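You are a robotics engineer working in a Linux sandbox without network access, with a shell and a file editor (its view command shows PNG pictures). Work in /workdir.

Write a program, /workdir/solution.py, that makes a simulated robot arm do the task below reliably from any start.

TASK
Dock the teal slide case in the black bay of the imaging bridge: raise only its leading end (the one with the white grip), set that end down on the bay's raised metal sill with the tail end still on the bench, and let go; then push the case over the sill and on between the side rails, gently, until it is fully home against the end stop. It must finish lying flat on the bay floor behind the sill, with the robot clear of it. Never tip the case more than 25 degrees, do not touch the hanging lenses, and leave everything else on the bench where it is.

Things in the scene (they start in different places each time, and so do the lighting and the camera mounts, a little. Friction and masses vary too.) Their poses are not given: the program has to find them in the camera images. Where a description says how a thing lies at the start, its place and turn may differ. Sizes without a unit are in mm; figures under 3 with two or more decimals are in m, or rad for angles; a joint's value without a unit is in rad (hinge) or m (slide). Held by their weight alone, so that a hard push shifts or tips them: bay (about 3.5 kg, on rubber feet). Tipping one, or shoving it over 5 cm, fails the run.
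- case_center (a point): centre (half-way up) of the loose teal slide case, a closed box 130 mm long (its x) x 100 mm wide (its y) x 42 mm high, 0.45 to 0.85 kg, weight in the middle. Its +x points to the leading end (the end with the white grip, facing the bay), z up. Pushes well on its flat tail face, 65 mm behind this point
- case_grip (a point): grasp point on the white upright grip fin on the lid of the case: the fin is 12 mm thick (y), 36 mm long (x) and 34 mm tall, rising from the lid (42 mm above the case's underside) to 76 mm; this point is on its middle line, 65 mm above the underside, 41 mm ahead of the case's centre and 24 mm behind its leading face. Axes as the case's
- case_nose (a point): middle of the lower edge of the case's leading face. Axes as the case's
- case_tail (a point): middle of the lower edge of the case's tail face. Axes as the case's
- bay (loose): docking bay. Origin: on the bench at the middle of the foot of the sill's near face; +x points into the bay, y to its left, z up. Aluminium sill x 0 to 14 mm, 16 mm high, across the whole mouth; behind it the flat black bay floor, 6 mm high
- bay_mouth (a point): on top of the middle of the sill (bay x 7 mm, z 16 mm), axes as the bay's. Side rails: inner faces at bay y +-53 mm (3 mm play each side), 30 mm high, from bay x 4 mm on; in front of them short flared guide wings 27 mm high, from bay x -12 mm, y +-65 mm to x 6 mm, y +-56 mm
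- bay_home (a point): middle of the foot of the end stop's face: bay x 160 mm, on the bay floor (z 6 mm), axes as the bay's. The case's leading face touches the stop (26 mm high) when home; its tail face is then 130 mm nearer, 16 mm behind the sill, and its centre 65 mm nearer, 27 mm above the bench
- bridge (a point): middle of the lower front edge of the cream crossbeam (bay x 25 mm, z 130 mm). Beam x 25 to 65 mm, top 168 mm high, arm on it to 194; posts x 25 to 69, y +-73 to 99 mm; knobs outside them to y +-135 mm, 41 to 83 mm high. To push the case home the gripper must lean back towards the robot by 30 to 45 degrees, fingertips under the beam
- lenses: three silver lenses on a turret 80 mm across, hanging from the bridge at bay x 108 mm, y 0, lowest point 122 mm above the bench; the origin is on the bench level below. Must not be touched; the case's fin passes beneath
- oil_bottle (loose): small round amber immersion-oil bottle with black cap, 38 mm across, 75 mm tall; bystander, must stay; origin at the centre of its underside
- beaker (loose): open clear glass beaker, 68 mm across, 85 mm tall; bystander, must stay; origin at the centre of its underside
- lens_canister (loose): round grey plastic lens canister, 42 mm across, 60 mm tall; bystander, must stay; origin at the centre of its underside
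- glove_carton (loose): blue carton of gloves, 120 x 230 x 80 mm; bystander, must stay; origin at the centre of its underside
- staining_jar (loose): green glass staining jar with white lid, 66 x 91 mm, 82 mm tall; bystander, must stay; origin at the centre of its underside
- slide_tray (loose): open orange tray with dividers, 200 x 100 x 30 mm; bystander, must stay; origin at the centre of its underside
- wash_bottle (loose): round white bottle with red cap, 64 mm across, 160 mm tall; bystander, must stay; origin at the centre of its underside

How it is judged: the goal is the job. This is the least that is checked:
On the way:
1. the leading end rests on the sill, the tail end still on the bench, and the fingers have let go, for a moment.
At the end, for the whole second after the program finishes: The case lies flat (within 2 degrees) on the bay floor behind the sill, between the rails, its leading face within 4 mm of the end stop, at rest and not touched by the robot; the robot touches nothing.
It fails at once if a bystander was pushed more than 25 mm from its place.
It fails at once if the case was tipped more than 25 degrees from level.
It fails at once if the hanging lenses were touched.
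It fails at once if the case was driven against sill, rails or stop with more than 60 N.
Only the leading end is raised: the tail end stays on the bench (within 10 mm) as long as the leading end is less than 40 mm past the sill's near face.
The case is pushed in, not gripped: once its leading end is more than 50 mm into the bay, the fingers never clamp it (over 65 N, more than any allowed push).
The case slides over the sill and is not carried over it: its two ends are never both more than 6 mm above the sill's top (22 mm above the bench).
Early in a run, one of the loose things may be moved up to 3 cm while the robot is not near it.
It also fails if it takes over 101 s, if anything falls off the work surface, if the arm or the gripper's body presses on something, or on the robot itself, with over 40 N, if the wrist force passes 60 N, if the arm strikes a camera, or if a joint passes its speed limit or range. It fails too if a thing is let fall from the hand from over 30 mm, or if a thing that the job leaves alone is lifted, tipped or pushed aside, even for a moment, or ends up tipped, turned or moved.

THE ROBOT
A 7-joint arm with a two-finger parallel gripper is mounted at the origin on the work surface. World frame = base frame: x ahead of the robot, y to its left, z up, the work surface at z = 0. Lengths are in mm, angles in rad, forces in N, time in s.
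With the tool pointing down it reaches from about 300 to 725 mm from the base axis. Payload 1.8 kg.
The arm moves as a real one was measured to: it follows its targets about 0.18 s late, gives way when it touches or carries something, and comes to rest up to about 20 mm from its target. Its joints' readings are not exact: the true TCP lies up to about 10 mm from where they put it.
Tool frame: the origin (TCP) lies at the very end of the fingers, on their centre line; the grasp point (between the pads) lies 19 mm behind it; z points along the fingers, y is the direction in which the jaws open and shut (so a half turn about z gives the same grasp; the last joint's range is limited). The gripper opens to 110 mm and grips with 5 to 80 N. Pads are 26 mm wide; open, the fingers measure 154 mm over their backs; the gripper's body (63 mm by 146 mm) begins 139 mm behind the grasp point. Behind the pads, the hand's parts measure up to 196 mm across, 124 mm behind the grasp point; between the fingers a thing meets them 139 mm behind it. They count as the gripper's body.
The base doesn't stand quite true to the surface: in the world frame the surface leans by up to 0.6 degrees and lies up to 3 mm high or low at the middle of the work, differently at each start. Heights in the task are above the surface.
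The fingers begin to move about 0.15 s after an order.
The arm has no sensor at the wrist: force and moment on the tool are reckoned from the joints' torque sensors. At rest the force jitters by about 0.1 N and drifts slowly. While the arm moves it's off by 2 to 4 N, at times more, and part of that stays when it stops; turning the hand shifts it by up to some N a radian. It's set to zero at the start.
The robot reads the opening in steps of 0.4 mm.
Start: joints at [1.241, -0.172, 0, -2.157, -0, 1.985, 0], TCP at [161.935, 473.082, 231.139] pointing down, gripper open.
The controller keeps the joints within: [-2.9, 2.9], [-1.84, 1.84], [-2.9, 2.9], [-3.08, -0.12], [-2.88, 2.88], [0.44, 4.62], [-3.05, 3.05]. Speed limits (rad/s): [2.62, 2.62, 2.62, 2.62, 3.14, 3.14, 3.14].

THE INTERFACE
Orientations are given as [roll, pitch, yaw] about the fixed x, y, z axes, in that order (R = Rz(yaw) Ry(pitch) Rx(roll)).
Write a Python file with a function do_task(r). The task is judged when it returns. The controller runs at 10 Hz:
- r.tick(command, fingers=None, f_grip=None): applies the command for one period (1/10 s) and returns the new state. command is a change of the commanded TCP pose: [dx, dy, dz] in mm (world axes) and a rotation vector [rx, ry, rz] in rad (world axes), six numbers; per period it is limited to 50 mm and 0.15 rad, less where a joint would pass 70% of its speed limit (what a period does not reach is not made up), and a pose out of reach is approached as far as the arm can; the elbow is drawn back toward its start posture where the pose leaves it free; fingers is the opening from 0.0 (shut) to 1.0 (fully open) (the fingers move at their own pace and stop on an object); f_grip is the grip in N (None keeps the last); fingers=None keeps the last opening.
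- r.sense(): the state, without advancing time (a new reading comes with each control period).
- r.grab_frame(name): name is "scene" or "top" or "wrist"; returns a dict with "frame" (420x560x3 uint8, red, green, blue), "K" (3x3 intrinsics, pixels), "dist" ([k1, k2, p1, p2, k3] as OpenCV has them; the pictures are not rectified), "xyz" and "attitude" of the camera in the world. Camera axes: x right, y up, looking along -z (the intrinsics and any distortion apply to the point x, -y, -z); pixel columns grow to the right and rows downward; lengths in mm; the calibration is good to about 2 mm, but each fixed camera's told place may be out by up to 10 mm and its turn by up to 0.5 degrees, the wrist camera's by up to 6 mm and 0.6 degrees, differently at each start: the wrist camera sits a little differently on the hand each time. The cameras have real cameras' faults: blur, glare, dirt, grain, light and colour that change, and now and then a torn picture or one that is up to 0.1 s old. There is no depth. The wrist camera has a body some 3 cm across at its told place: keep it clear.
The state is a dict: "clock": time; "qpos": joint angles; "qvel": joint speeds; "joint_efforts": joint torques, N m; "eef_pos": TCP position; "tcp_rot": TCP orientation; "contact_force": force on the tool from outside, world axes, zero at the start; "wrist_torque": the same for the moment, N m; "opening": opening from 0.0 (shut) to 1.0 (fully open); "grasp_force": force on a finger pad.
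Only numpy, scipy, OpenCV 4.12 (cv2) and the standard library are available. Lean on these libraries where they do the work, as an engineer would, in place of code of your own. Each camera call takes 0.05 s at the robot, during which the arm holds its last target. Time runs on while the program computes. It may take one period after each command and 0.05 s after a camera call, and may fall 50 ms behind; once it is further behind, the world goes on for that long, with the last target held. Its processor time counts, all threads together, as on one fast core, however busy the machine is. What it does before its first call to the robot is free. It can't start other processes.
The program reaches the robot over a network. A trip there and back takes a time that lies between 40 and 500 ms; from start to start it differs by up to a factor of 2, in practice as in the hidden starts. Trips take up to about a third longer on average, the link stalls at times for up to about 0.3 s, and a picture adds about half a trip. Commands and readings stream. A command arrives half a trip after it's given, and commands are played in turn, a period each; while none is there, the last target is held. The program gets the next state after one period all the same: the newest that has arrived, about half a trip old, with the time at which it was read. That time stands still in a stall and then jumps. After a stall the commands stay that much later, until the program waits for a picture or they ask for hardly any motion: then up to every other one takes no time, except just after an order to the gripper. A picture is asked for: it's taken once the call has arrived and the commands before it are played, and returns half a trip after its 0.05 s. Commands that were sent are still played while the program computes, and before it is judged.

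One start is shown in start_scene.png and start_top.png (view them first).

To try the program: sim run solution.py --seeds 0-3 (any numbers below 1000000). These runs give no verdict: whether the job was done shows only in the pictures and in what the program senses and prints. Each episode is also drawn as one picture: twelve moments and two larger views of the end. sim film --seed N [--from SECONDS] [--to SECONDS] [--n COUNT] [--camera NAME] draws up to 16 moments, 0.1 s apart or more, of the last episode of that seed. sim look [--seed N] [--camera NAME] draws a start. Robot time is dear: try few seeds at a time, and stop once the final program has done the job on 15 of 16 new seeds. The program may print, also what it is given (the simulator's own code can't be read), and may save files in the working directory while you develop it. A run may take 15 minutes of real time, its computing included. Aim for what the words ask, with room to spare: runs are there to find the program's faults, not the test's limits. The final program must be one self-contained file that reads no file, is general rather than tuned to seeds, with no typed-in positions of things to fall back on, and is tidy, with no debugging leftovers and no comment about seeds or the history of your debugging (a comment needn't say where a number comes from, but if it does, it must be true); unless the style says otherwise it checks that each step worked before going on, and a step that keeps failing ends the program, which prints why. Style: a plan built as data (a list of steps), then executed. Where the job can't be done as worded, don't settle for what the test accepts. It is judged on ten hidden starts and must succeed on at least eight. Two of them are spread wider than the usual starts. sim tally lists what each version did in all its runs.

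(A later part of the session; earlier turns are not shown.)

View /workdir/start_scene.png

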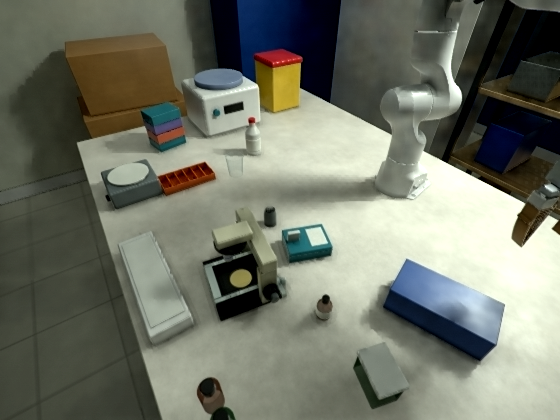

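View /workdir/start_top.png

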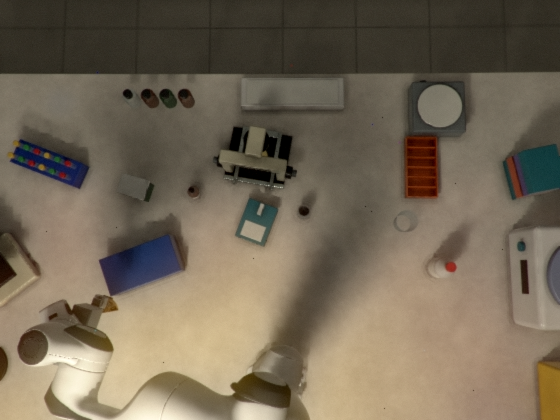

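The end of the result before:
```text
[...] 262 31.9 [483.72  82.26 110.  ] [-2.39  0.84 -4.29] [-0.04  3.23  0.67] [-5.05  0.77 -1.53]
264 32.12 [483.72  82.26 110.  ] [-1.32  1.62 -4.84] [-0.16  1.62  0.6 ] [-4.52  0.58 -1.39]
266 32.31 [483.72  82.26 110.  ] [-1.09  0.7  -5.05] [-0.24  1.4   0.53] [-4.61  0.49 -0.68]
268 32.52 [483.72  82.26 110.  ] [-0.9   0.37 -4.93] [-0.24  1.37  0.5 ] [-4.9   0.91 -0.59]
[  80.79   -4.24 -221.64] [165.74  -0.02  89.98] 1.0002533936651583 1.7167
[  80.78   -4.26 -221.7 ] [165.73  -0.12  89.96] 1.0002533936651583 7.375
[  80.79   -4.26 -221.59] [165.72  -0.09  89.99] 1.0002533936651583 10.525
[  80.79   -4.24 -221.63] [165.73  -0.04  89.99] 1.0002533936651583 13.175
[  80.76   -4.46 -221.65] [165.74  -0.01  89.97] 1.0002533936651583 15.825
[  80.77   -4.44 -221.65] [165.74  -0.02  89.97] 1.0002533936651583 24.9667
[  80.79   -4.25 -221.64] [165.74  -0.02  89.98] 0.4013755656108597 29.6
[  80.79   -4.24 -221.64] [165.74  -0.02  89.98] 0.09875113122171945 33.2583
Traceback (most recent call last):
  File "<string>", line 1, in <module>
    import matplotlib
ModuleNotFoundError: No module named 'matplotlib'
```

```bash
cd /workdir; cat > dev/fk.py <<'E'
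import numpy as np
from scipy.spatial.transform import Rotation as Ro
from scipy.optimize import least_squares
np.set_printoptions(precision=2,suppress=True,linewidth=200)
a=[0,0,0,82.5,-82.5,0,88];d=[333,0,316,0,384,0,0];al=np.pi/2*np.array([0,-1,1,1,-1,1,1])
def fk(q,L):
    T=np.eye(4)
    for i in range(7):
        A=np.eye(4);A[:3,:3]=Ro.from_euler('x',al[i]).as_matrix();A[0,3]=a[i]
        B=np.eye(4);B[:3,:3]=Ro.from_euler('z',q[i]).as_matrix();B[2,3]=d[i]
        T=T@A@B
    return T[:3,3]+L*T[:3,2],T[:3,:3]
q0=[1.241,-0.172,0,-2.157,0,1.985,0]
L=fk(q0,0)[0][2]-231.139;print(L)
for z in (20,100,160):
 print('z',z)
 for r in (380,410,440,470,500,530,560):
  o=[]
  for le in (10,15,20,25,30,35):
    def f(v):
        p,R=fk([0,v[0],0,v[1],0,v[2],0],L);return [p[0]-r,p[2]-z,300*(np.arctan2(R[0,2],-R[2,2])-np.radians(le))]
    o.append(least_squares(f,[0,-2.5,2.6]).x[1])
  print(r,np.array(o))
E
python3 dev/fk.py
```

```text
348.2968871396878
z 20
380 [-2.97 -3.06 -3.14 -3.21 -3.26 -3.28]
410 [-2.88 -2.97 -3.05 -3.12 -3.17 -3.2 ]
440 [-2.79 -2.88 -2.96 -3.03 -3.08 -3.12]
470 [-2.69 -2.78 -2.86 -2.94 -2.99 -3.04]
500 [-2.6  -2.69 -2.77 -2.84 -2.9  -2.95]
530 [-2.5  -2.59 -2.68 -2.75 -2.81 -2.86]
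560 [-2.4  -2.49 -2.58 -2.66 -2.72 -2.77]
z 100
380 [-2.92 -3.01 -3.11 -3.2  -3.29 -3.37]
410 [-2.83 -2.93 -3.02 -3.11 -3.19 -3.27]
440 [-2.74 -2.84 -2.93 -3.02 -3.1  -3.17]
470 [-2.65 -2.75 -2.84 -2.93 -3.01 -3.08]
500 [-2.56 -2.66 -2.75 -2.84 -2.92 -2.99]
530 [-2.46 -2.56 -2.66 -2.75 -2.83 -2.9 ]
560 [-2.36 -2.47 -2.56 -2.65 -2.73 -2.8 ]
z 160
380 [-2.83 -2.93 -3.02 -3.12 -3.22 -3.31]
410 [-2.75 -2.85 -2.95 -3.04 -3.13 -3.23]
440 [-2.67 -2.77 -2.86 -2.96 -3.05 -3.14]
470 [-2.58 -2.68 -2.78 -2.88 -2.97 -3.05]
500 [-2.49 -2.59 -2.69 -2.79 -2.88 -2.96]
530 [-2.4  -2.5  -2.6  -2.7  -2.79 -2.87]
560 [-2.3  -2.41 -2.51 -2.61 -2.7  -2.78]
```

```bash
cd /workdir; cat > dev/vis.py <<'E'
"""Dock the teal slide case in the bay of the imaging bridge.

The top camera finds the case roughly. Edge models of the fingers, the bay and the case are
then fitted to wrist pictures, so that every move is made relative to what the hand sees.
The job itself is the list PLAN at the end of the file. Lengths are in mm, angles in rad.
"""
from collections import deque, namedtuple

import cv2
import numpy as np
from scipy.ndimage import map_coordinates
from scipy.optimize import least_squares
from scipy.spatial.transform import Rotation

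DEG = np.pi / 180

# The case's frame has its origin in the middle of the tail's lower edge.
CASE_LENGTH, CASE_HALF_WIDTH, CASE_HEIGHT = 130.0, 50.0, 42.0
FIN_X = 106.0
SILL_HEIGHT, SILL_DEPTH, FLOOR_HEIGHT, STOP_X = 16.0, 14.0, 6.0, 160.0
FULL_OPENING, PAD_HALF_WIDTH = 110.0, 13.0


class StepFailed(Exception):
    """A step did not achieve what it was for."""


# ---------------------------------------------------------------- rigid frames

def frame(x=0.0, y=0.0, z=0.0, roll=0.0, pitch=0.0, yaw=0.0):
    pose = np.eye(4)
    pose[:3, :3] = Rotation.from_euler("xyz", [roll, pitch, yaw]).as_matrix()
    pose[:3, 3] = x, y, z
    return pose


def coords(pose):
    """The six numbers from which frame() would build this pose."""
    return np.r_[pose[:3, 3], Rotation.from_matrix(pose[:3, :3]).as_euler("xyz")]


def relative(parent, pose):
    return np.linalg.solve(parent, pose)


def transform(pose, points):
    return np.asarray(points, float) @ pose[:3, :3].T + pose[:3, 3]


def difference(goal, start):
    """Shift and rotation vector, in world axes, that lead from start to goal."""
    turn = Rotation.from_matrix(goal[:3, :3] @ start[:3, :3].T).as_rotvec()
    return np.r_[goal[:3, 3] - start[:3, 3], turn]


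def displaced(pose, change):
    moved = pose.copy()
    moved[:3, 3] += change[:3]
    moved[:3, :3] = Rotation.from_rotvec(change[3:]).as_matrix() @ pose[:3, :3]
    return moved


# ---------------------------------------------------------------- edge models
# A model is an array of samples [point, direction along the edge, direction to the side that
# is brighter in the model's colour channel, normal of a face that must be out of sight].

X, Y, Z = np.eye(3)


def line(start, end, bright, unseen=(0, 0, 0)):
    span = np.subtract(end, start)
    length = np.linalg.norm(span)
    points = np.linspace(start, end, max(2, round(length / 2.5)))
    return np.array([[point, span / length, bright, unseen] for point in points], float)


def mirrored(*edges):
    left = np.concatenate(edges)
    return np.concatenate([left, left * [1, -1, 1]])


def half_disc(centre, radius):
    angles = np.linspace(0, np.pi, 26)[1:-1]
    outward = np.outer(np.cos(angles), X) + np.outer(np.sin(angles), Y)
    return np.array([[centre + radius * n, np.cross(Z, n), -n, np.zeros(3)] for n in outward])

#MODELS
def bay_model(rail=63,dx=108,dr=29,sy=60,s0=141,s1=157,sill=14,post=25,beam=130):
  return mirrored(
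    line((sill, 1, 16), (sill, 48, 16), -X),          # back of the sill
    line((sill, 70, 16), (sill, 95, 16), -X),
    line((18, rail, 30), (130, rail, 30), -Y, Y),     # outside of a rail
    line((post, 77, 6), (post, 95, 6), Z),            # foot of a post
    line((25, 1, beam), (25, 40, beam), Z),           # lower edge of the beam
    line((24.5, 1, s0), (24.5, sy-3, s0), -Z),        # dark strip on the beam
    line((24.5, 1, s1), (24.5, sy-3, s1), Z),
    line((24.5, sy, s0+2), (24.5, sy, s1-2), Y),
    half_disc((dx, 0, 6.3), dr))                      # lamp window in the floor

def case_model(l0=8,l1=60,ly=36,w=50,t=0,n=130):
  return mirrored(
    line((4, w, 42), (126, w, 42), -Y, Y),          # lid
    line((t, 1, 42), (t, 46, 42), X, -X),
    line((n, 1, 42), (n, 46, 42), -X, X),
    line((l0+2, ly, 42), (l1-2, ly, 42), Y),        # label
    line((l0, 1, 42), (l0, ly-2, 42), -X),
    line((l1, 1, 42), (l1, ly-2, 42), X))

def finger_edges(opening,g=0,w=13,o0=1.5,o1=14,w2=13):
    y = opening / 2+g
    return mirrored(
        line((-11, y, 0), (11, y, 0), Y),
        line((-w, y, -3), (-w2, y, -70), Y),
        line((w, y + o0, -3), (w, y + o1, -45), -Y))
BAY_EDGES=bay_model();CASE_EDGES=case_model()
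#END

# Boxes (lowest and highest corner) that can hide an edge.
BAY_BOXES = [((25, -99, 131), (65, 99, 168)), ((25, 73, 8), (69, 99, 130)),
             ((25, -99, 8), (69, -73, 130)), ((4, 53, 6), (160, 62, 29)),
             ((4, -62, 6), (160, -53, 29))]
CASE_BOXES = [((1, -49, 0), (129, 49, 41)), ((86, -8, 42), (126, 8, 78))]


# ---------------------------------------------------------------- vision

class Picture:
    """A camera picture, with one colour channel for each kind of thing looked for."""

    def __init__(self, shot):
        self.K, self.dist = np.asarray(shot["K"], float), np.asarray(shot["dist"], float)
        self.camera = frame(*shot["xyz"], *shot["attitude"]) @ frame(roll=np.pi)
        rgb = cv2.GaussianBlur(shot["frame"].astype(np.float32), (0, 0), 0.8)
        bench = np.maximum(np.median(rgb[::4, ::4], axis=(0, 1)), 1)
        red, green, blue = cv2.split(rgb / bench)
        self.channels = {"bright": (red + green) / 2, "teal": (3 * green + blue) / 4 - red,
                         "orange": red - blue}
        self.blocked = np.ones(red.shape, np.uint8)
        self.blocked[4:-4, 4:-4] = 0

    def project(self, pose, points):
        local = transform(relative(self.camera, pose), points)
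        local[:, 2] = np.maximum(local[:, 2], 1)
        return cv2.projectPoints(local, np.zeros(3), np.zeros(3), self.K, self.dist)[0][:, 0]

    def on_level(self, pixels, height):
        """World points at the given height that the pixels show."""
        ideal = cv2.undistortPoints(np.reshape(pixels, (-1, 1, 2)).astype(float), self.K, self.dist)
        rays = cv2.convertPointsToHomogeneous(ideal)[:, 0] @ self.camera[:3, :3].T
        return self.camera[:3, 3] + rays * (height - self.camera[2, 3]) / rays[:, 2:]

    def sample(self, channel, pixels):
        return map_coordinates(self.channels[channel], [pixels[..., 1], pixels[..., 0]],
                               order=1, mode="nearest")

    def block_fingers(self, hand, opening):
        for side in (-1, 1):
            corners = [(x, side * (opening / 2 + y), z) for x in (-16, 16)
                       for y, z in ((-3, 2), (4, 2), (20, -50), (38, -125), (-3, -125))]
            outline = cv2.convexHull(self.project(hand, corners).astype(np.int32))
            cv2.fillConvexPoly(self.blocked, outline, 1)

    def visible(self, edges, pose, solids=()):
        """The samples in sight, given solids as (pose, boxes) pairs."""
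        eye = relative(pose, self.camera)[:3, 3]
        pixels = self.project(pose, edges[:, 0])
        seen = map_coordinates(self.blocked, pixels.T[::-1], order=0, mode="nearest") == 0
        seen &= np.sum((eye - edges[:, 0]) * edges[:, 3], axis=1) <= 0
        for solid, boxes in solids:
            points = transform(relative(solid, pose), edges[:, 0])
            rays = relative(solid, self.camera)[:3, 3] - points + 1e-9
            for box in boxes:
                cuts = (np.array(box)[:, None] - points) / rays
                seen &= np.maximum(cuts.min(0).max(1), 0) > cuts.max(0).min(1)
        return edges[seen]

    def outline(self, edges, pose):
        """Pixels of the samples, and unit normals that point to their bright side."""
        pixels = self.project(pose, edges[:, 0])
        along = self.project(pose, edges[:, 0] + edges[:, 1]) - pixels
        bright = self.project(pose, edges[:, 0] + edges[:, 2]) - pixels
        normals = along[:, ::-1] * [1, -1] / np.linalg.norm(along, axis=1, keepdims=True)
        return pixels, normals * np.sign(np.sum(normals * bright, axis=1, keepdims=True))

    def match(self, channel, edges, pose, reach):
        """The steepest rise within reach pixels of each sample: (found, pixels, normals)."""
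        pixels, normals = self.outline(edges, pose)
        offsets = np.arange(-reach - 1, reach + 1.1, 0.25)
        profile = self.sample(channel, pixels[:, None] + offsets[:, None] * normals[:, None])
        rise = profile[:, 8:] - profile[:, :-8]
        peak = rise.argmax(axis=1)
        found = (rise.max(axis=1) > 0.035) & (peak > 0) & (peak < rise.shape[1] - 1)
        return found, pixels + offsets[peak + 4, None] * normals, normals

    def fit(self, channel, edges, parent, guess, spread, reaches=(10, 6, 4, 2.5, 2.5)):
        """Fit the samples to the picture; return the pose and the share of them that agree.

        guess and spread are the prior, as six coords() in the parent frame.
        """
        values, support = np.array(guess, float), 0.0
        if len(edges) < 30:
            return parent @ frame(*values), support
        for reach in reaches:
            found, pixels, normals = self.match(channel, edges, parent @ frame(*values), reach)

            def misses(v):
                drawn = self.project(parent @ frame(*v), edges[:, 0])
                return np.sum((drawn - pixels) * normals, axis=1)[found]

            def residuals(v):
                miss = misses(v)
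                softened = miss / np.sqrt(1 + (miss / (0.5 * reach)) ** 2)
                return np.r_[softened * 2.5 / reach, (v - guess) / spread]

            values = least_squares(residuals, values, x_scale=spread, ftol=1e-3, max_nfev=8).x
            support = np.sum(np.abs(misses(values)) < 1.0) / len(edges)
        return parent @ frame(*values), support

    def search(self, channel, edges, near, span, turn):
        """The level pose, within span and turn of near, whose edges show the most contrast."""
        cell, extent = 2.0, span + 170
        axis = np.arange(-extent, extent + 1, cell)
        edges = edges[edges[:, 2, 2] == 0]
        plans = {}
        for height in np.unique(edges[:, 0, 2]):
            coarse = np.linspace(-extent, extent, 30)
            grid = np.stack(np.meshgrid(coarse, coarse, [height], indexing="ij"), -1)
            pixels = self.project(near, grid.reshape(-1, 3)).reshape(30, 30, 2)
            pixels = zoom(pixels, (len(axis) / 30, len(axis) / 30, 1), order=1)
            plans[height] = cv2.GaussianBlur(self.sample(channel, pixels), (0, 0), 0.7)
        size = int(2 * span / cell) + 1

        def window(point, height):
            i, j = np.rint((point[:2] + extent - span) / cell).astype(int)
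            return plans[height][i:i + size, j:j + size]

        best_score, best = -np.inf, near
        for yaw in np.arange(-turn, turn + DEG, 2 * DEG):
            turned = transform(frame(yaw=yaw), edges)
            score = sum(np.clip(window(point + 3 * bright, height)
                                - window(point - 3 * bright, height), -0.2, 0.2)
                        for (point, _, bright, _), height in zip(turned, edges[:, 0, 2]))
            if score.max() > best_score:
                i, j = np.unravel_index(score.argmax(), score.shape)
                best_score = score.max()
                best = near @ frame(i * cell - span, j * cell - span, yaw=yaw)
        return best


def find_case_from_above(picture):
    """Rough pose of the teal patch that has the case's size and its white label."""
    teal = picture.channels["teal"] / (picture.channels["bright"] + 0.1)
    best_score, best = 0.6, None
    for threshold in (0.1, 0.17, 0.25, 0.35, 0.5):
        mask = (teal > threshold).astype(np.uint8)
        for contour in cv2.findContours(mask, cv2.RETR_EXTERNAL, cv2.CHAIN_APPROX_NONE)[0]:
            if len(contour) < 60:
                continue
            border = picture.on_level(contour, CASE_HEIGHT)[:, :2].astype(np.float32)
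            centre, sides, angle = cv2.minAreaRect(border)
            if abs(max(sides) - CASE_LENGTH) > 20 or abs(min(sides) - 2 * CASE_HALF_WIDTH) > 20:
                continue
            for quarter in range(4):
                pose = frame(*centre, yaw=(angle + 90 * quarter) * DEG) @ frame(-CASE_LENGTH / 2)
                pose, score = picture.fit("teal", picture.visible(CASE_EDGES, pose), np.eye(4),
                                          coords(pose), [8, 8, 2, 0.005, 0.005, 0.1], (3, 2.5))
                if score > best_score:
                    best_score, best = score, pose
        if best is not None:
            return best
    raise StepFailed("the top camera does not show the case")
E
sed -i 's/import map_coordinates/import map_coordinates, zoom/' dev/vis.py
cat > dev/t1.py <<'E'
import sys;sys.path.insert(0,'dev')
from vis import *
import pickle,glob,time
np.set_printoptions(precision=2,suppress=True,linewidth=200)
D=np.array([1,1,1,1/DEG,1/DEG,1/DEG])
ims=[];data=[]
for fn in sorted(glob.glob('dev/p1_*.pkl')):
    log,pics=pickle.load(open(fn,'rb'))
    t=time.process_time();case=find_case_from_above(Picture(pics[0]));print(fn,coords(case)*D,time.process_time()-t)
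    if '305139' in fn: continue
    s=pics[2]['s'];nom=relative(Picture(pics[2]).camera,frame(*s['eef_pos'],*s['tcp_rot']))
    for i,sh in enumerate(pics[3:-1]):
        t=time.process_time()
        p=Picture(sh);hand=p.camera@nom;op=sh['s']['opening']*110
        fe=finger_edges(op)
        h,sup=p.fit('orange',fe,hand,np.zeros(6),[4,4,4,.006,.006,.006],(18,10,5,2.5,2.5))
        print(' hand',coords(relative(hand,h))*D,round(sup,2))
        if i==0: mount=relative(h,p.camera)
        fpx=p.project(h,fe[:,0])
        p.camera=hand@mount;p.block_fingers(hand,op)
        if i==0:
            case=p.search('teal',CASE_EDGES,case,50,16*DEG)
            bay=p.search('bright',BAY_EDGES,case@frame(190),100,44*DEG)
            print('  search',coords(case)*D,coords(bay)*D)
        sol=[(bay,BAY_BOXES),(case,CASE_BOXES)]
        be=p.visible(BAY_EDGES,bay,sol);ce=p.visible(CASE_EDGES,case,sol)
        bay,s1=p.fit('bright',be,np.eye(4),coords(bay),[5,5,5,.01,.01,.03])
        case,s2=p.fit('teal',ce,bay,coords(relative(bay,case))*[1,1,0,0,0,1],[5,5,3,.005,.005,.03])
        print('     bay',coords(bay)*D,round(s1,2),len(be),'case',coords(relative(bay,case))*D,round(s2,2),len(ce),round(time.process_time()-t,2))
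        data.append((fn,p,hand,op,bay,case))
        im=cv2.resize(sh['frame'][...,::-1],None,fx=2,fy=2)
        for q in np.r_[fpx,p.project(bay,be[:,0]),p.project(case,ce[:,0])]: cv2.circle(im,tuple(np.rint(q*2+.5).astype(int)),1,(0,0,255),-1)
        if i in(1,6):ims.append(im)
cv2.imwrite('dev/a.png',np.vstack([np.hstack(ims[:2]),np.hstack(ims[2:])]))
pickle.dump(data,open('dev/fit.pkl','wb'))
E
OMP_NUM_THREADS=1 python3 dev/t1.py
```

View /workdir/dev/a.png

```text
dev/p1_294221.pkl [418.86  98.08  -0.81  -0.02   0.06 -25.63] 0.07357524900000001
 hand [-4.61  0.7  -0.89 -0.24  0.09  0.07] 0.73
  search [417.13  94.47  -0.81  -0.02   0.05 -27.63] [682.98   7.21  -1.09   0.01   0.06   2.37]
     bay [681.47   7.14  -1.43   0.     0.05   2.65] 0.09 65 case [-263.26   99.01   -4.22    0.12   -0.13  -29.74] 1.0 175 0.83
 hand [-4.53  0.61 -0.69 -0.26 -0.05 -0.12] 0.75
     bay [685.82   0.99   2.96  -0.01   0.04   2.5 ] 0.2 80 case [-266.84  107.76   -5.28    0.09   -0.16  -29.16] 1.0 260 0.12
 hand [-4.44  0.6  -0.45 -0.25  0.   -0.15] 0.77
     bay [685.82   0.99   2.96  -0.01   0.04   2.5 ] 0.0 12 case [-267.38  108.41   -4.86    0.15   -0.2   -29.07] 1.0 256 0.06
 hand [-4.44  0.6  -0.68 -0.25 -0.   -0.11] 0.74
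     bay [685.82   0.99   2.96  -0.01   0.04   2.5 ] 0.0 0 case [-269.05  106.63   -7.57    0.24   -0.27  -29.39] 1.0 175 0.06
Traceback (most recent call last):
  File "/workdir/dev/t1.py", line 32, in <module>
    for q in np.r_[fpx,p.project(bay,be[:,0]),p.project(case,ce[:,0])]: cv2.circle(im,tuple(np.rint(q*2+.5).astype(int)),1,(0,0,255),-1)
                       ~~~~~~~~~^^^^^^^^^^^^^
  File "/workdir/dev/vis.py", line 144, in project
    return cv2.projectPoints(local, np.zeros(3), np.zeros(3), self.K, self.dist)[0][:, 0]
           ~~~~~~~~~~~~~~~~~~~~~~~~~~~~~~~~~~~~~~~~~~~~~~~~~~~~~~~~~~~~~~~~~~~~~~~~^^^^^^
TypeError: 'NoneType' object is not subscriptable
```

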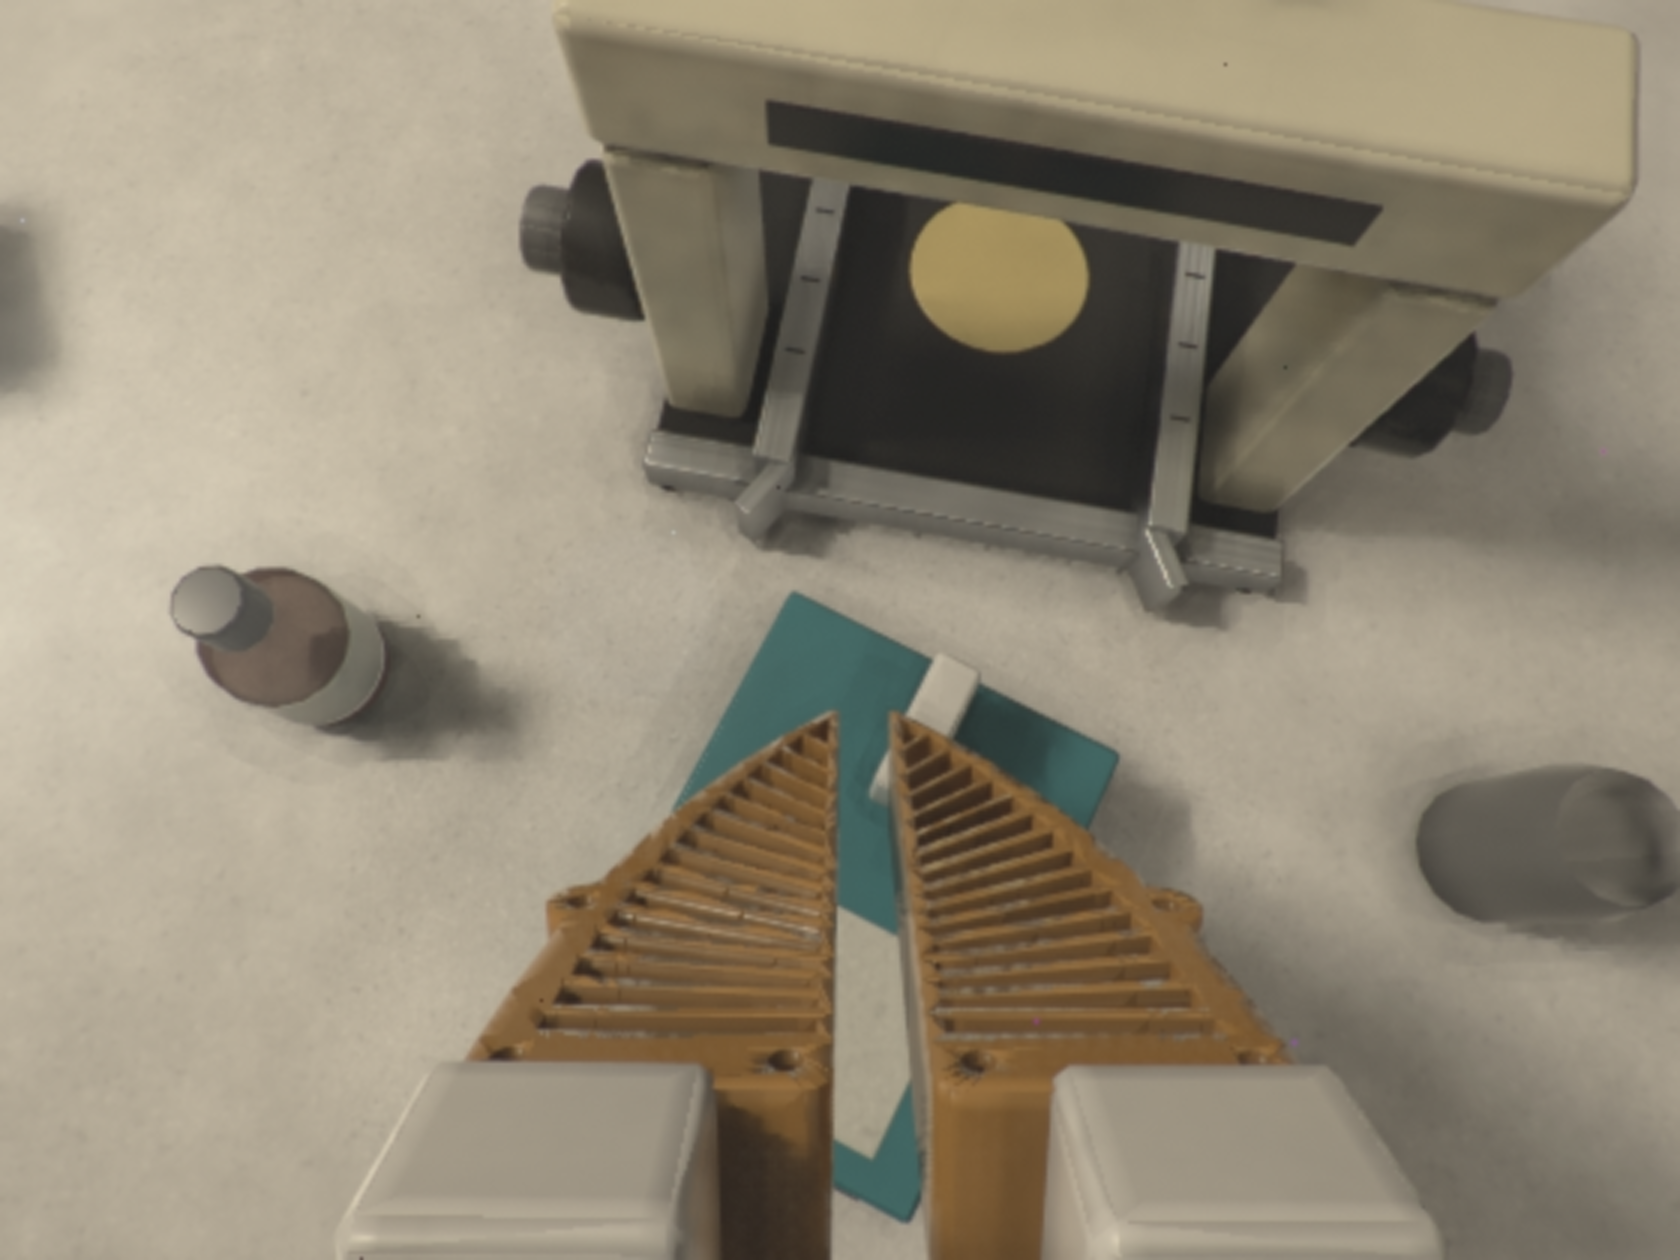

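```bash
cd /workdir; sed -i 's/enumerate(pics\[3:-1\])/enumerate(pics[4:-1])/; s/if i in(1,6)/if i in(0,5)/' dev/t1.py; OMP_NUM_THREADS=1 python3 dev/t1.py
```

View /workdir/dev/a.png

```text
dev/p1_294221.pkl [418.86  98.08  -0.81  -0.02   0.06 -25.63] 0.07216778299999993
 hand [-4.53  0.61 -0.69 -0.26 -0.05 -0.12] 0.75
  search [414.39  98.    -0.81  -0.02   0.05 -27.63] [583.13  32.24  -0.99  -0.     0.06 -11.63]
     bay [581.94  31.25   6.31   0.21  -0.88 -10.19] 0.73 236 case [-175.79   35.58   -6.14    0.08   -0.05  -16.64] 1.0 260 0.91
 hand [-4.44  0.6  -0.45 -0.25  0.   -0.15] 0.77
     bay [580.01  34.53  13.06  -0.21  -1.6  -10.07] 0.6 242 case [-173.92   33.36  -10.37    0.19    0.16  -16.65] 1.0 256 0.19
 hand [-4.44  0.6  -0.68 -0.25 -0.   -0.11] 0.74
     bay [581.29  32.41  13.44  -0.    -1.37 -10.15] 0.64 220 case [-176.49   32.93  -13.09    0.17    0.08  -16.72] 1.0 175 0.18
 hand [-4.59  0.66 -0.4  -0.3   0.08 -0.03] 0.76
     bay [582.18  31.04  13.99   0.8   -1.12 -10.02] 0.8 214 case [-175.73   35.11  -13.54    0.04   -0.25  -16.99] 1.0 164 0.16
 hand [-5.48  0.72  0.39 -0.17  0.02 -0.06] 0.63
     bay [580.72  29.61  14.65   0.76  -1.45  -9.79] 0.9 88 case [-174.     36.07  -13.31   -0.03   -0.14  -17.19] 1.0 184 0.13
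 hand [-1.45  0.69  0.17 -0.52 -0.06  0.07] 0.5
     bay [575.63  40.15  16.18   1.84   0.95  -9.65] 0.56 298 case [-168.58   29.85    0.56   -0.01   -0.01  -16.61] 0.36 70 0.13
dev/p1_296907.pkl [399.23  76.76  -1.23  -0.01   0.1    4.96] 0.06954187799999989
 hand [-2.86 -4.58 -2.46  0.21 -0.09 -0.07] 0.73
  search [414.73  60.04  -1.25  -0.02   0.09   2.96] [581.78  82.7   -1.53  -0.01   0.1    8.96]
     bay [580.86  84.32  13.2   -1.05  -0.41   7.79] 0.42 236 case [-167.79   -2.56  -13.39    0.09    0.05   -3.24] 1.0 260 0.8
 hand [-2.74 -4.67 -2.13  0.18 -0.13 -0.1 ] 0.71
     bay [578.03  85.72  14.61  -0.92   0.93   7.01] 0.42 225 case [-165.86   -5.77  -17.11    0.12   -0.2    -2.39] 0.98 244 0.2
 hand [-2.97 -4.84 -1.14  0.26 -0.07 -0.28] 0.67
     bay [584.23  84.2   12.48  -0.64   0.72   6.53] 0.23 214 case [-172.3    -6.7   -15.34    0.07   -0.42   -1.99] 0.99 209 0.18
 hand [-2.96 -4.54 -2.45  0.1  -0.1  -0.13] 0.74
     bay [587.45  82.03  12.39  -0.32   1.29   8.09] 0.45 226 case [-175.03    0.51  -17.31    0.04   -0.51   -3.62] 0.99 219 0.22
 hand [-3.73 -4.59  0.04  0.11 -0.01 -0.09] 0.76
     bay [586.37  81.31  11.93  -0.33   1.28   8.4 ] 0.76 59 case [-173.71    0.83  -15.63    0.06   -0.31   -3.81] 0.97 218 0.16
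 hand [ 1.68 -5.16 -2.8  -0.55 -0.04  0.2 ] 0.38
     bay [592.63  92.69  12.87   0.07  -0.63   8.17] 0.6 304 case [-181.33   -3.08  -10.84   -0.01    0.17   -3.35] 0.88 86 0.2
dev/p1_305139.pkl [424.04  76.15  -1.08  -0.02   0.08  -1.37] 0.0744057549999999
```

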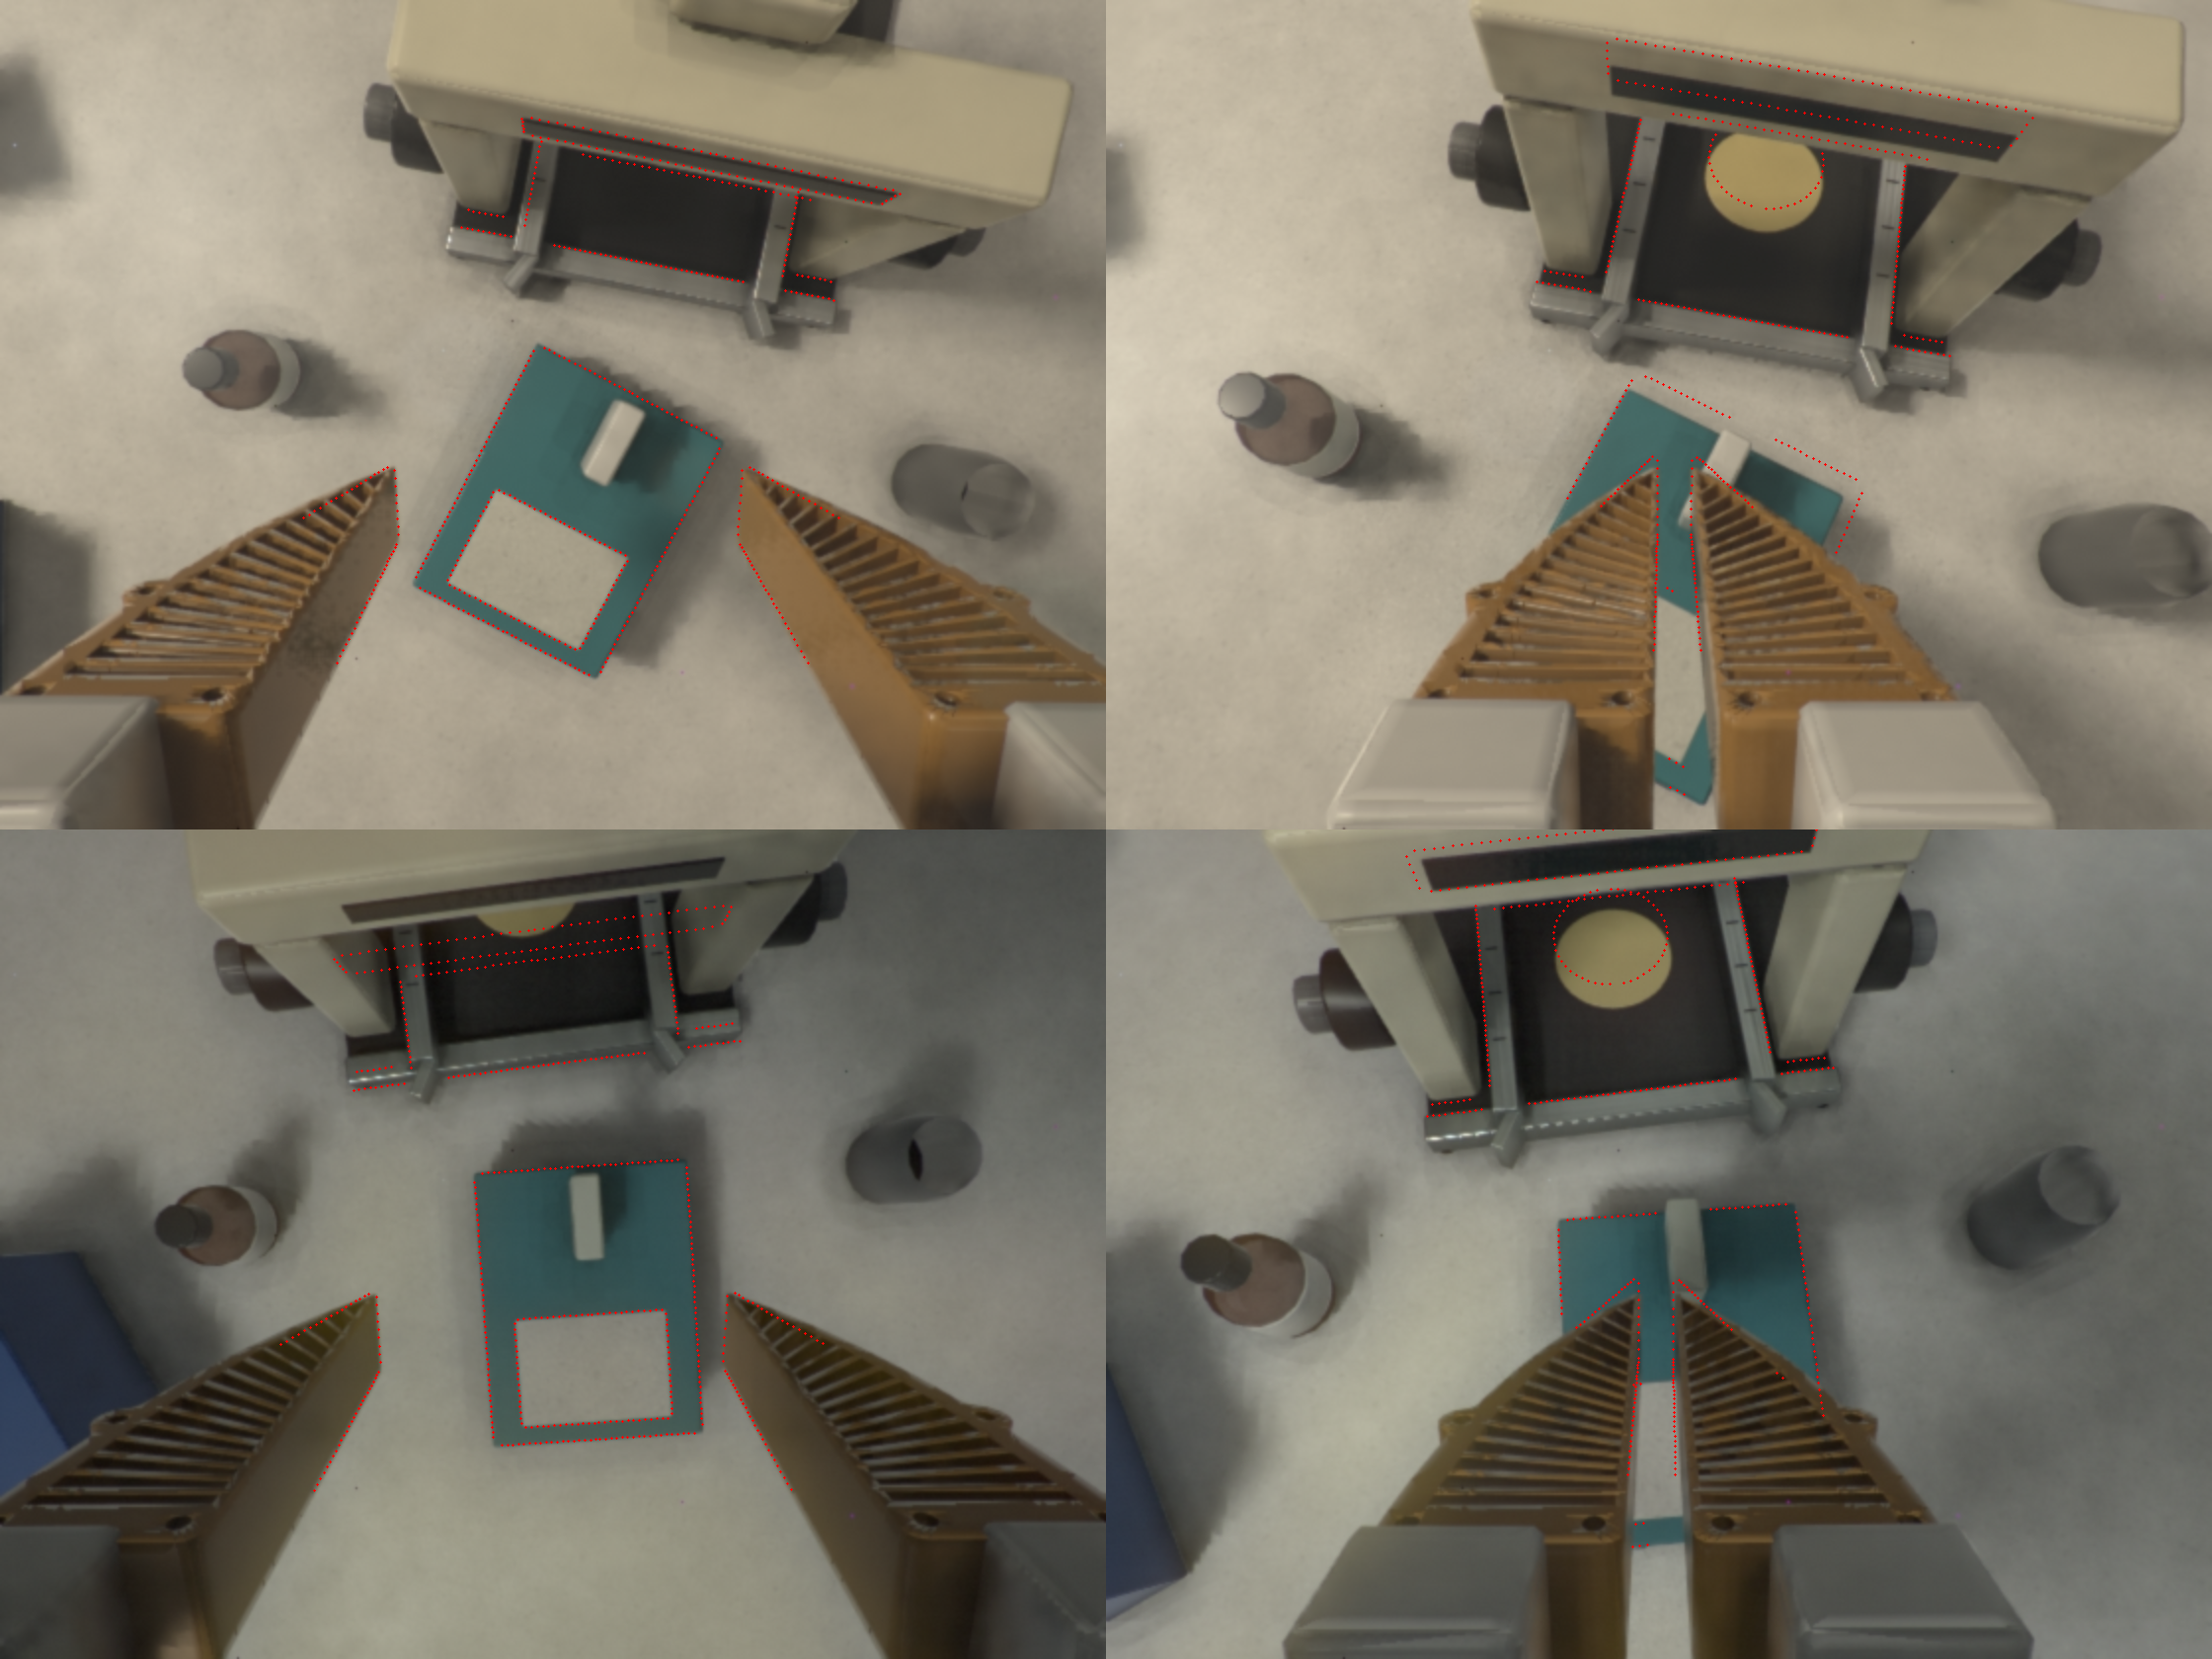

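```bash
cd /workdir; python3 - <<'E'
s=open('dev/vis.py').read()
a=s.index('    def search(');b=s.index('def find_case_from_above')
s=s[:a]+'''    def search(self, channel, edges, near, span, turn):
        """The few level poses within span and turn of near whose edges show most contrast."""
        cell, extent = 2.0, span + 170
        size = int(2 * span / cell) + 1
        edges = edges[::2]
        pairs = edges[:, :1] + edges[:, 2:3] * [[3], [-3]]
        axis = np.linspace(-extent, extent, 30)
        scale = (2 * extent / cell + 1) / len(axis)
        plans = {}                                  # the picture rectified to each height
        for height in np.unique(pairs[..., 2]):
            grid = np.stack(np.meshgrid(axis, axis, [height], indexing="ij"), -1)
            pixels = self.project(near, grid.reshape(-1, 3)).T.reshape(2, len(axis), len(axis))
            columns, rows = (zoom(p.astype(np.float32), scale, order=1) for p in pixels)
            plans[height] = cv2.remap(self.channels[channel], columns, rows, cv2.INTER_LINEAR,
                                      borderMode=cv2.BORDER_REPLICATE)

        def window(point):
            i, j = np.rint((point[:2] + extent - span) / cell).astype(int)
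            return plans[point[2]][i:i + size, j:j + size]

        def contrast(yaw):
            turned = np.dstack([transform(frame(yaw=yaw), pairs)[..., :2], pairs[..., 2]])
            return sum(np.clip(window(light) - window(dark), -0.2, 0.2) for light, dark in turned)

        yaws = np.arange(-turn, turn + DEG, 2 * DEG)
        scores = np.array([contrast(yaw) for yaw in yaws])
        peaks = scores == maximum_filter(scores, 7)
        best = np.argwhere(peaks)[np.argsort(-scores[peaks])[:4]]
        return [near @ frame(i * cell - span, j * cell - span, yaw=yaws[k]) for k, i, j in best]


'''+s[b:]
s=s.replace('map_coordinates, zoom','map_coordinates, maximum_filter, zoom').replace('rail=63,dx=108,dr=29','rail=65,dx=95,dr=30').replace('o0=1.5,o1=14','o0=1.5,o1=17')
open('dev/vis.py','w').write(s)
s=open('dev/t1.py').read()
s=s.replace("16*DEG)","16*DEG)[0]").replace("44*DEG)","44*DEG)[0]").replace("(18,10,5,2.5,2.5))","(18,10,5,2.5,2.5))")
open('dev/t1.py','w').write(s)
E
OMP_NUM_THREADS=1 python3 dev/t1.py
cat > dev/ba.py <<'E'
import sys;sys.path.insert(0,'dev')
import vis
from vis import *
import pickle,inspect
np.set_printoptions(precision=2,suppress=True,linewidth=200)
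D=np.array([1,1,1,1/DEG,1/DEG,1/DEG])
def line(start,end,bright,unseen=(0,0,0)):
    span=np.subtract(end,start);L=np.linalg.norm(span)
    return np.array([[p,span/L,bright,unseen] for p in np.linspace(start,end,16)],float)
vis.line=line
data=pickle.load(open('dev/fit.pkl','rb'))
data=[d for i,d in enumerate(data) if i%6 in(0,1,4,5)]
def vmask(p,e,pose,sol):
    v=p.visible(e,pose,sol);return np.array([any((x==y).all() for y in v) for x in e])
for name,model,ch,k,fixed in (('bay',bay_model,'bright',4,dict(sill=.3,post=.3,beam=.3)),('case',case_model,'teal',5,dict(w=.1,t=.1,n=.1)),('f',finger_edges,'orange',2,dict(w=.1))):
    P={n:q.default for n,q in inspect.signature(model).parameters.items() if n!='opening'};m0=np.array(list(P.values()),float);sg=np.array([fixed.get(n,10) for n in P]);n=len(m0)
    M=lambda v,d:model(d[3],*v[:n]) if name=='f' else model(*v[:n])
    v=np.r_[m0,np.zeros(6*len(data))]
    for reach in (8,4,2.5):
        ms=[]
        for i,d in enumerate(data):
            e=M(v,d);pose=d[k]@frame(*v[n+6*i:n+6*i+6]);f,px,nr=d[1].match(ch,e,pose,reach)
            if name!='f':f&=vmask(d[1],e,pose,[(d[4],BAY_BOXES),(d[5],CASE_BOXES)] if 0 else [(pose,BAY_BOXES if name=='bay' else CASE_BOXES)])
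            ms.append((f,px,nr))
        def res(v):
            o=[(v[:n]-m0)/sg];e=M(v,data[0])
            for i,d in enumerate(data):
                if name=='f':e=M(v,d)
                f,px,nr=ms[i];u=v[n+6*i:n+6*i+6];pose=d[k]@frame(*u)
                o+=[np.sum((d[1].project(pose,e[:,0])-px)*nr,1)[f],u/[10,10,10,.02,.02,.02]]
                if name=='bay':o.append([(pose[2,3]-(d[5]@frame(130))[2,3])/2])
                if name=='f' and i%4:o.append((u-v[n+6*i-6:n+6*i])/[.05,.05,.05,3e-4,3e-4,3e-4])
            return np.concatenate(o)
        r=least_squares(res,v,loss='soft_l1',f_scale=.5,x_scale='jac',max_nfev=15);v=r.x
    print(name,dict(zip(P,v[:n].round(2).tolist())),np.median(abs(r.fun)))
    for i,d in enumerate(data):print(coords(d[k]@frame(*v[n+6*i:n+6*i+6]))*D if name!='f' else v[n+6*i:n+6*i+6]*D)
E
OMP_NUM_THREADS=1 python3 dev/ba.py
```

```text
dev/p1_294221.pkl [418.86  98.08  -0.81  -0.02   0.06 -25.63] 0.06978110400000004
 hand [-4.45  0.67 -0.2  -0.23 -0.13  0.05] 0.8
  search [416.19  97.14  -0.81  -0.02   0.05 -27.63] [583.16  32.3   -0.99  -0.     0.06  -9.63]
     bay [582.48  33.15   6.54   0.89  -0.97  -9.85] 0.82 240 case [-175.7    34.72   -5.83    0.02   -0.11  -16.88] 1.0 260 0.6
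 hand [-4.43  0.66 -0.03 -0.24 -0.12  0.03] 0.81
     bay [581.75  33.85   6.23   0.98  -1.08  -9.72] 0.65 256 case [-175.56   35.05   -4.94    0.02   -0.14  -16.92] 1.0 256 0.15
 hand [-4.35  0.69 -0.16 -0.18 -0.08  0.11] 0.81
     bay [581.71  31.54   6.17   0.48  -1.02  -9.84] 0.6 222 case [-177.1    34.62   -7.14    0.1    -0.07  -17.05] 1.0 175 0.14
 hand [-4.55  0.72  0.19 -0.33 -0.05  0.03] 0.82
     bay [582.41  30.9    5.66   0.44  -0.89  -9.82] 0.82 216 case [-176.21   35.45   -5.92    0.06   -0.35  -16.99] 1.0 164 0.13
 hand [-5.07  0.85  4.94 -0.25 -0.07  0.17] 0.68
     bay [582.26  29.5    6.24   0.37  -1.16  -9.63] 0.88 89 case [-175.54   36.18   -5.1    -0.     -0.22  -17.17] 1.0 183 0.13
 hand [-2.47  0.63 -0.67 -0.47 -0.16  0.06] 0.53
     bay [580.85  38.77   5.36   1.5   -1.12  -9.49] 0.69 302 case [-175.23   34.87   -3.53   -0.      0.06  -16.88] 0.9 72 0.16
dev/p1_296907.pkl [399.23  76.76  -1.23  -0.01   0.1    4.96] 0.06039474400000011
 hand [-2.77 -4.6  -1.99  0.2  -0.15 -0.08] 0.82
  search [414.56  62.03  -1.25  -0.02   0.09   2.96] [601.38  89.72  -1.57  -0.01   0.1    6.96]
     bay [599.19  86.86   5.65  -0.04  -0.45   8.02] 0.74 256 case [-186.29   -1.41   -5.34    0.03   -0.02   -3.54] 1.0 260 0.59
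 hand [-2.71 -4.68 -1.56  0.16 -0.24 -0.11] 0.78
     bay [597.74  87.6    6.56   0.25   0.88   8.23] 0.78 153 case [-185.91   -0.9    -8.87    0.01   -0.28   -3.67] 0.98 244 0.14
 hand [-2.94 -4.84 -0.57  0.28 -0.15 -0.22] 0.76
     bay [598.22  85.35   4.55   0.25   0.56   8.11] 0.85 101 case [-186.56   -0.7    -6.83   -0.04   -0.44   -3.69] 1.0 210 0.12
 hand [-2.82 -4.51 -1.92  0.16 -0.07 -0.04] 0.82
     bay [599.17  84.36   3.41  -0.98  -0.08   8.02] 0.76 188 case [-186.88   -0.65   -4.71    0.17   -0.23   -3.58] 1.0 219 0.14
 hand [-3.66 -4.58  0.72  0.11 -0.07 -0.1 ] 0.76
     bay [598.98  83.91   3.99  -0.95  -0.18   7.59] 0.81 36 case [-186.08   -2.89   -3.99    0.02   -0.12   -3.09] 0.98 218 0.12
 hand [-0.56 -5.36 -2.75 -0.52 -0.07  0.22] 0.44
     bay [596.03  92.55   7.29   0.68   0.24   8.5 ] 0.68 298 case [-185.18   -1.37   -6.49   -0.03    0.08   -3.55] 0.87 86 0.16
dev/p1_305139.pkl [424.04  76.15  -1.08  -0.02   0.08  -1.37] 0.05149539800000014
bay {'rail': 65.72, 'dx': 97.43, 'dr': 30.54, 'sy': 60.78, 's0': 144.16, 's1': 157.54, 'sill': 13.97, 'post': 26.67, 'beam': 130.0} 0.20804880077853982
[582.84  32.82   2.95   0.95  -0.87  -9.87]
[582.2   33.44   2.63   0.97  -0.83  -9.81]
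[582.75  29.29   1.85   0.59  -0.44  -9.76]
[582.13  38.19   2.05   1.54  -0.66  -9.39]
[599.87  86.93   1.54  -0.    -0.18   8.  ]
[599.32  87.74   1.73   0.25  -0.02   8.13]
[599.97  84.46   0.3   -1.03   0.11   7.65]
[598.49  92.71   2.24   0.72  -0.16   8.49]
case {'l0': 8.56, 'l1': 60.02, 'ly': 35.85, 'w': 49.98, 't': -0.01, 'n': 130.01} 0.23683823782622693
[415.44  97.37  -1.6    1.08  -0.99 -26.71]
[414.72  97.94  -1.23   1.13  -1.05 -26.62]
[415.59  94.46  -2.21   0.83  -1.59 -26.79]
[413.86 102.25  -0.55   1.84  -0.42 -26.38]
[414.81  59.43  -0.66   0.11  -0.28   4.51]
[414.33  60.15  -0.18   0.32  -0.49   4.64]
[415.02  56.44  -0.46  -0.8   -0.58   4.55]
[413.06  63.86   1.6    0.33   0.57   4.87]
f {'g': 0.03, 'w': 12.21, 'o0': 4.99, 'o1': 24.7, 'w2': 11.61} 0.26205056420690415
[-1.24  0.05 -0.4  -0.    0.3   0.21]
[-1.24  0.04 -0.4  -0.    0.3   0.21]
[-1.26  0.03 -0.41 -0.    0.3   0.21]
[-1.24  0.02 -0.4  -0.01  0.3   0.21]
[-1.2  -0.07 -0.37 -0.01  0.27 -0.13]
[-1.2  -0.08 -0.37 -0.01  0.27 -0.13]
[-1.21 -0.08 -0.37 -0.01  0.27 -0.13]
[-1.16 -0.06 -0.36 -0.01  0.27 -0.13]
```

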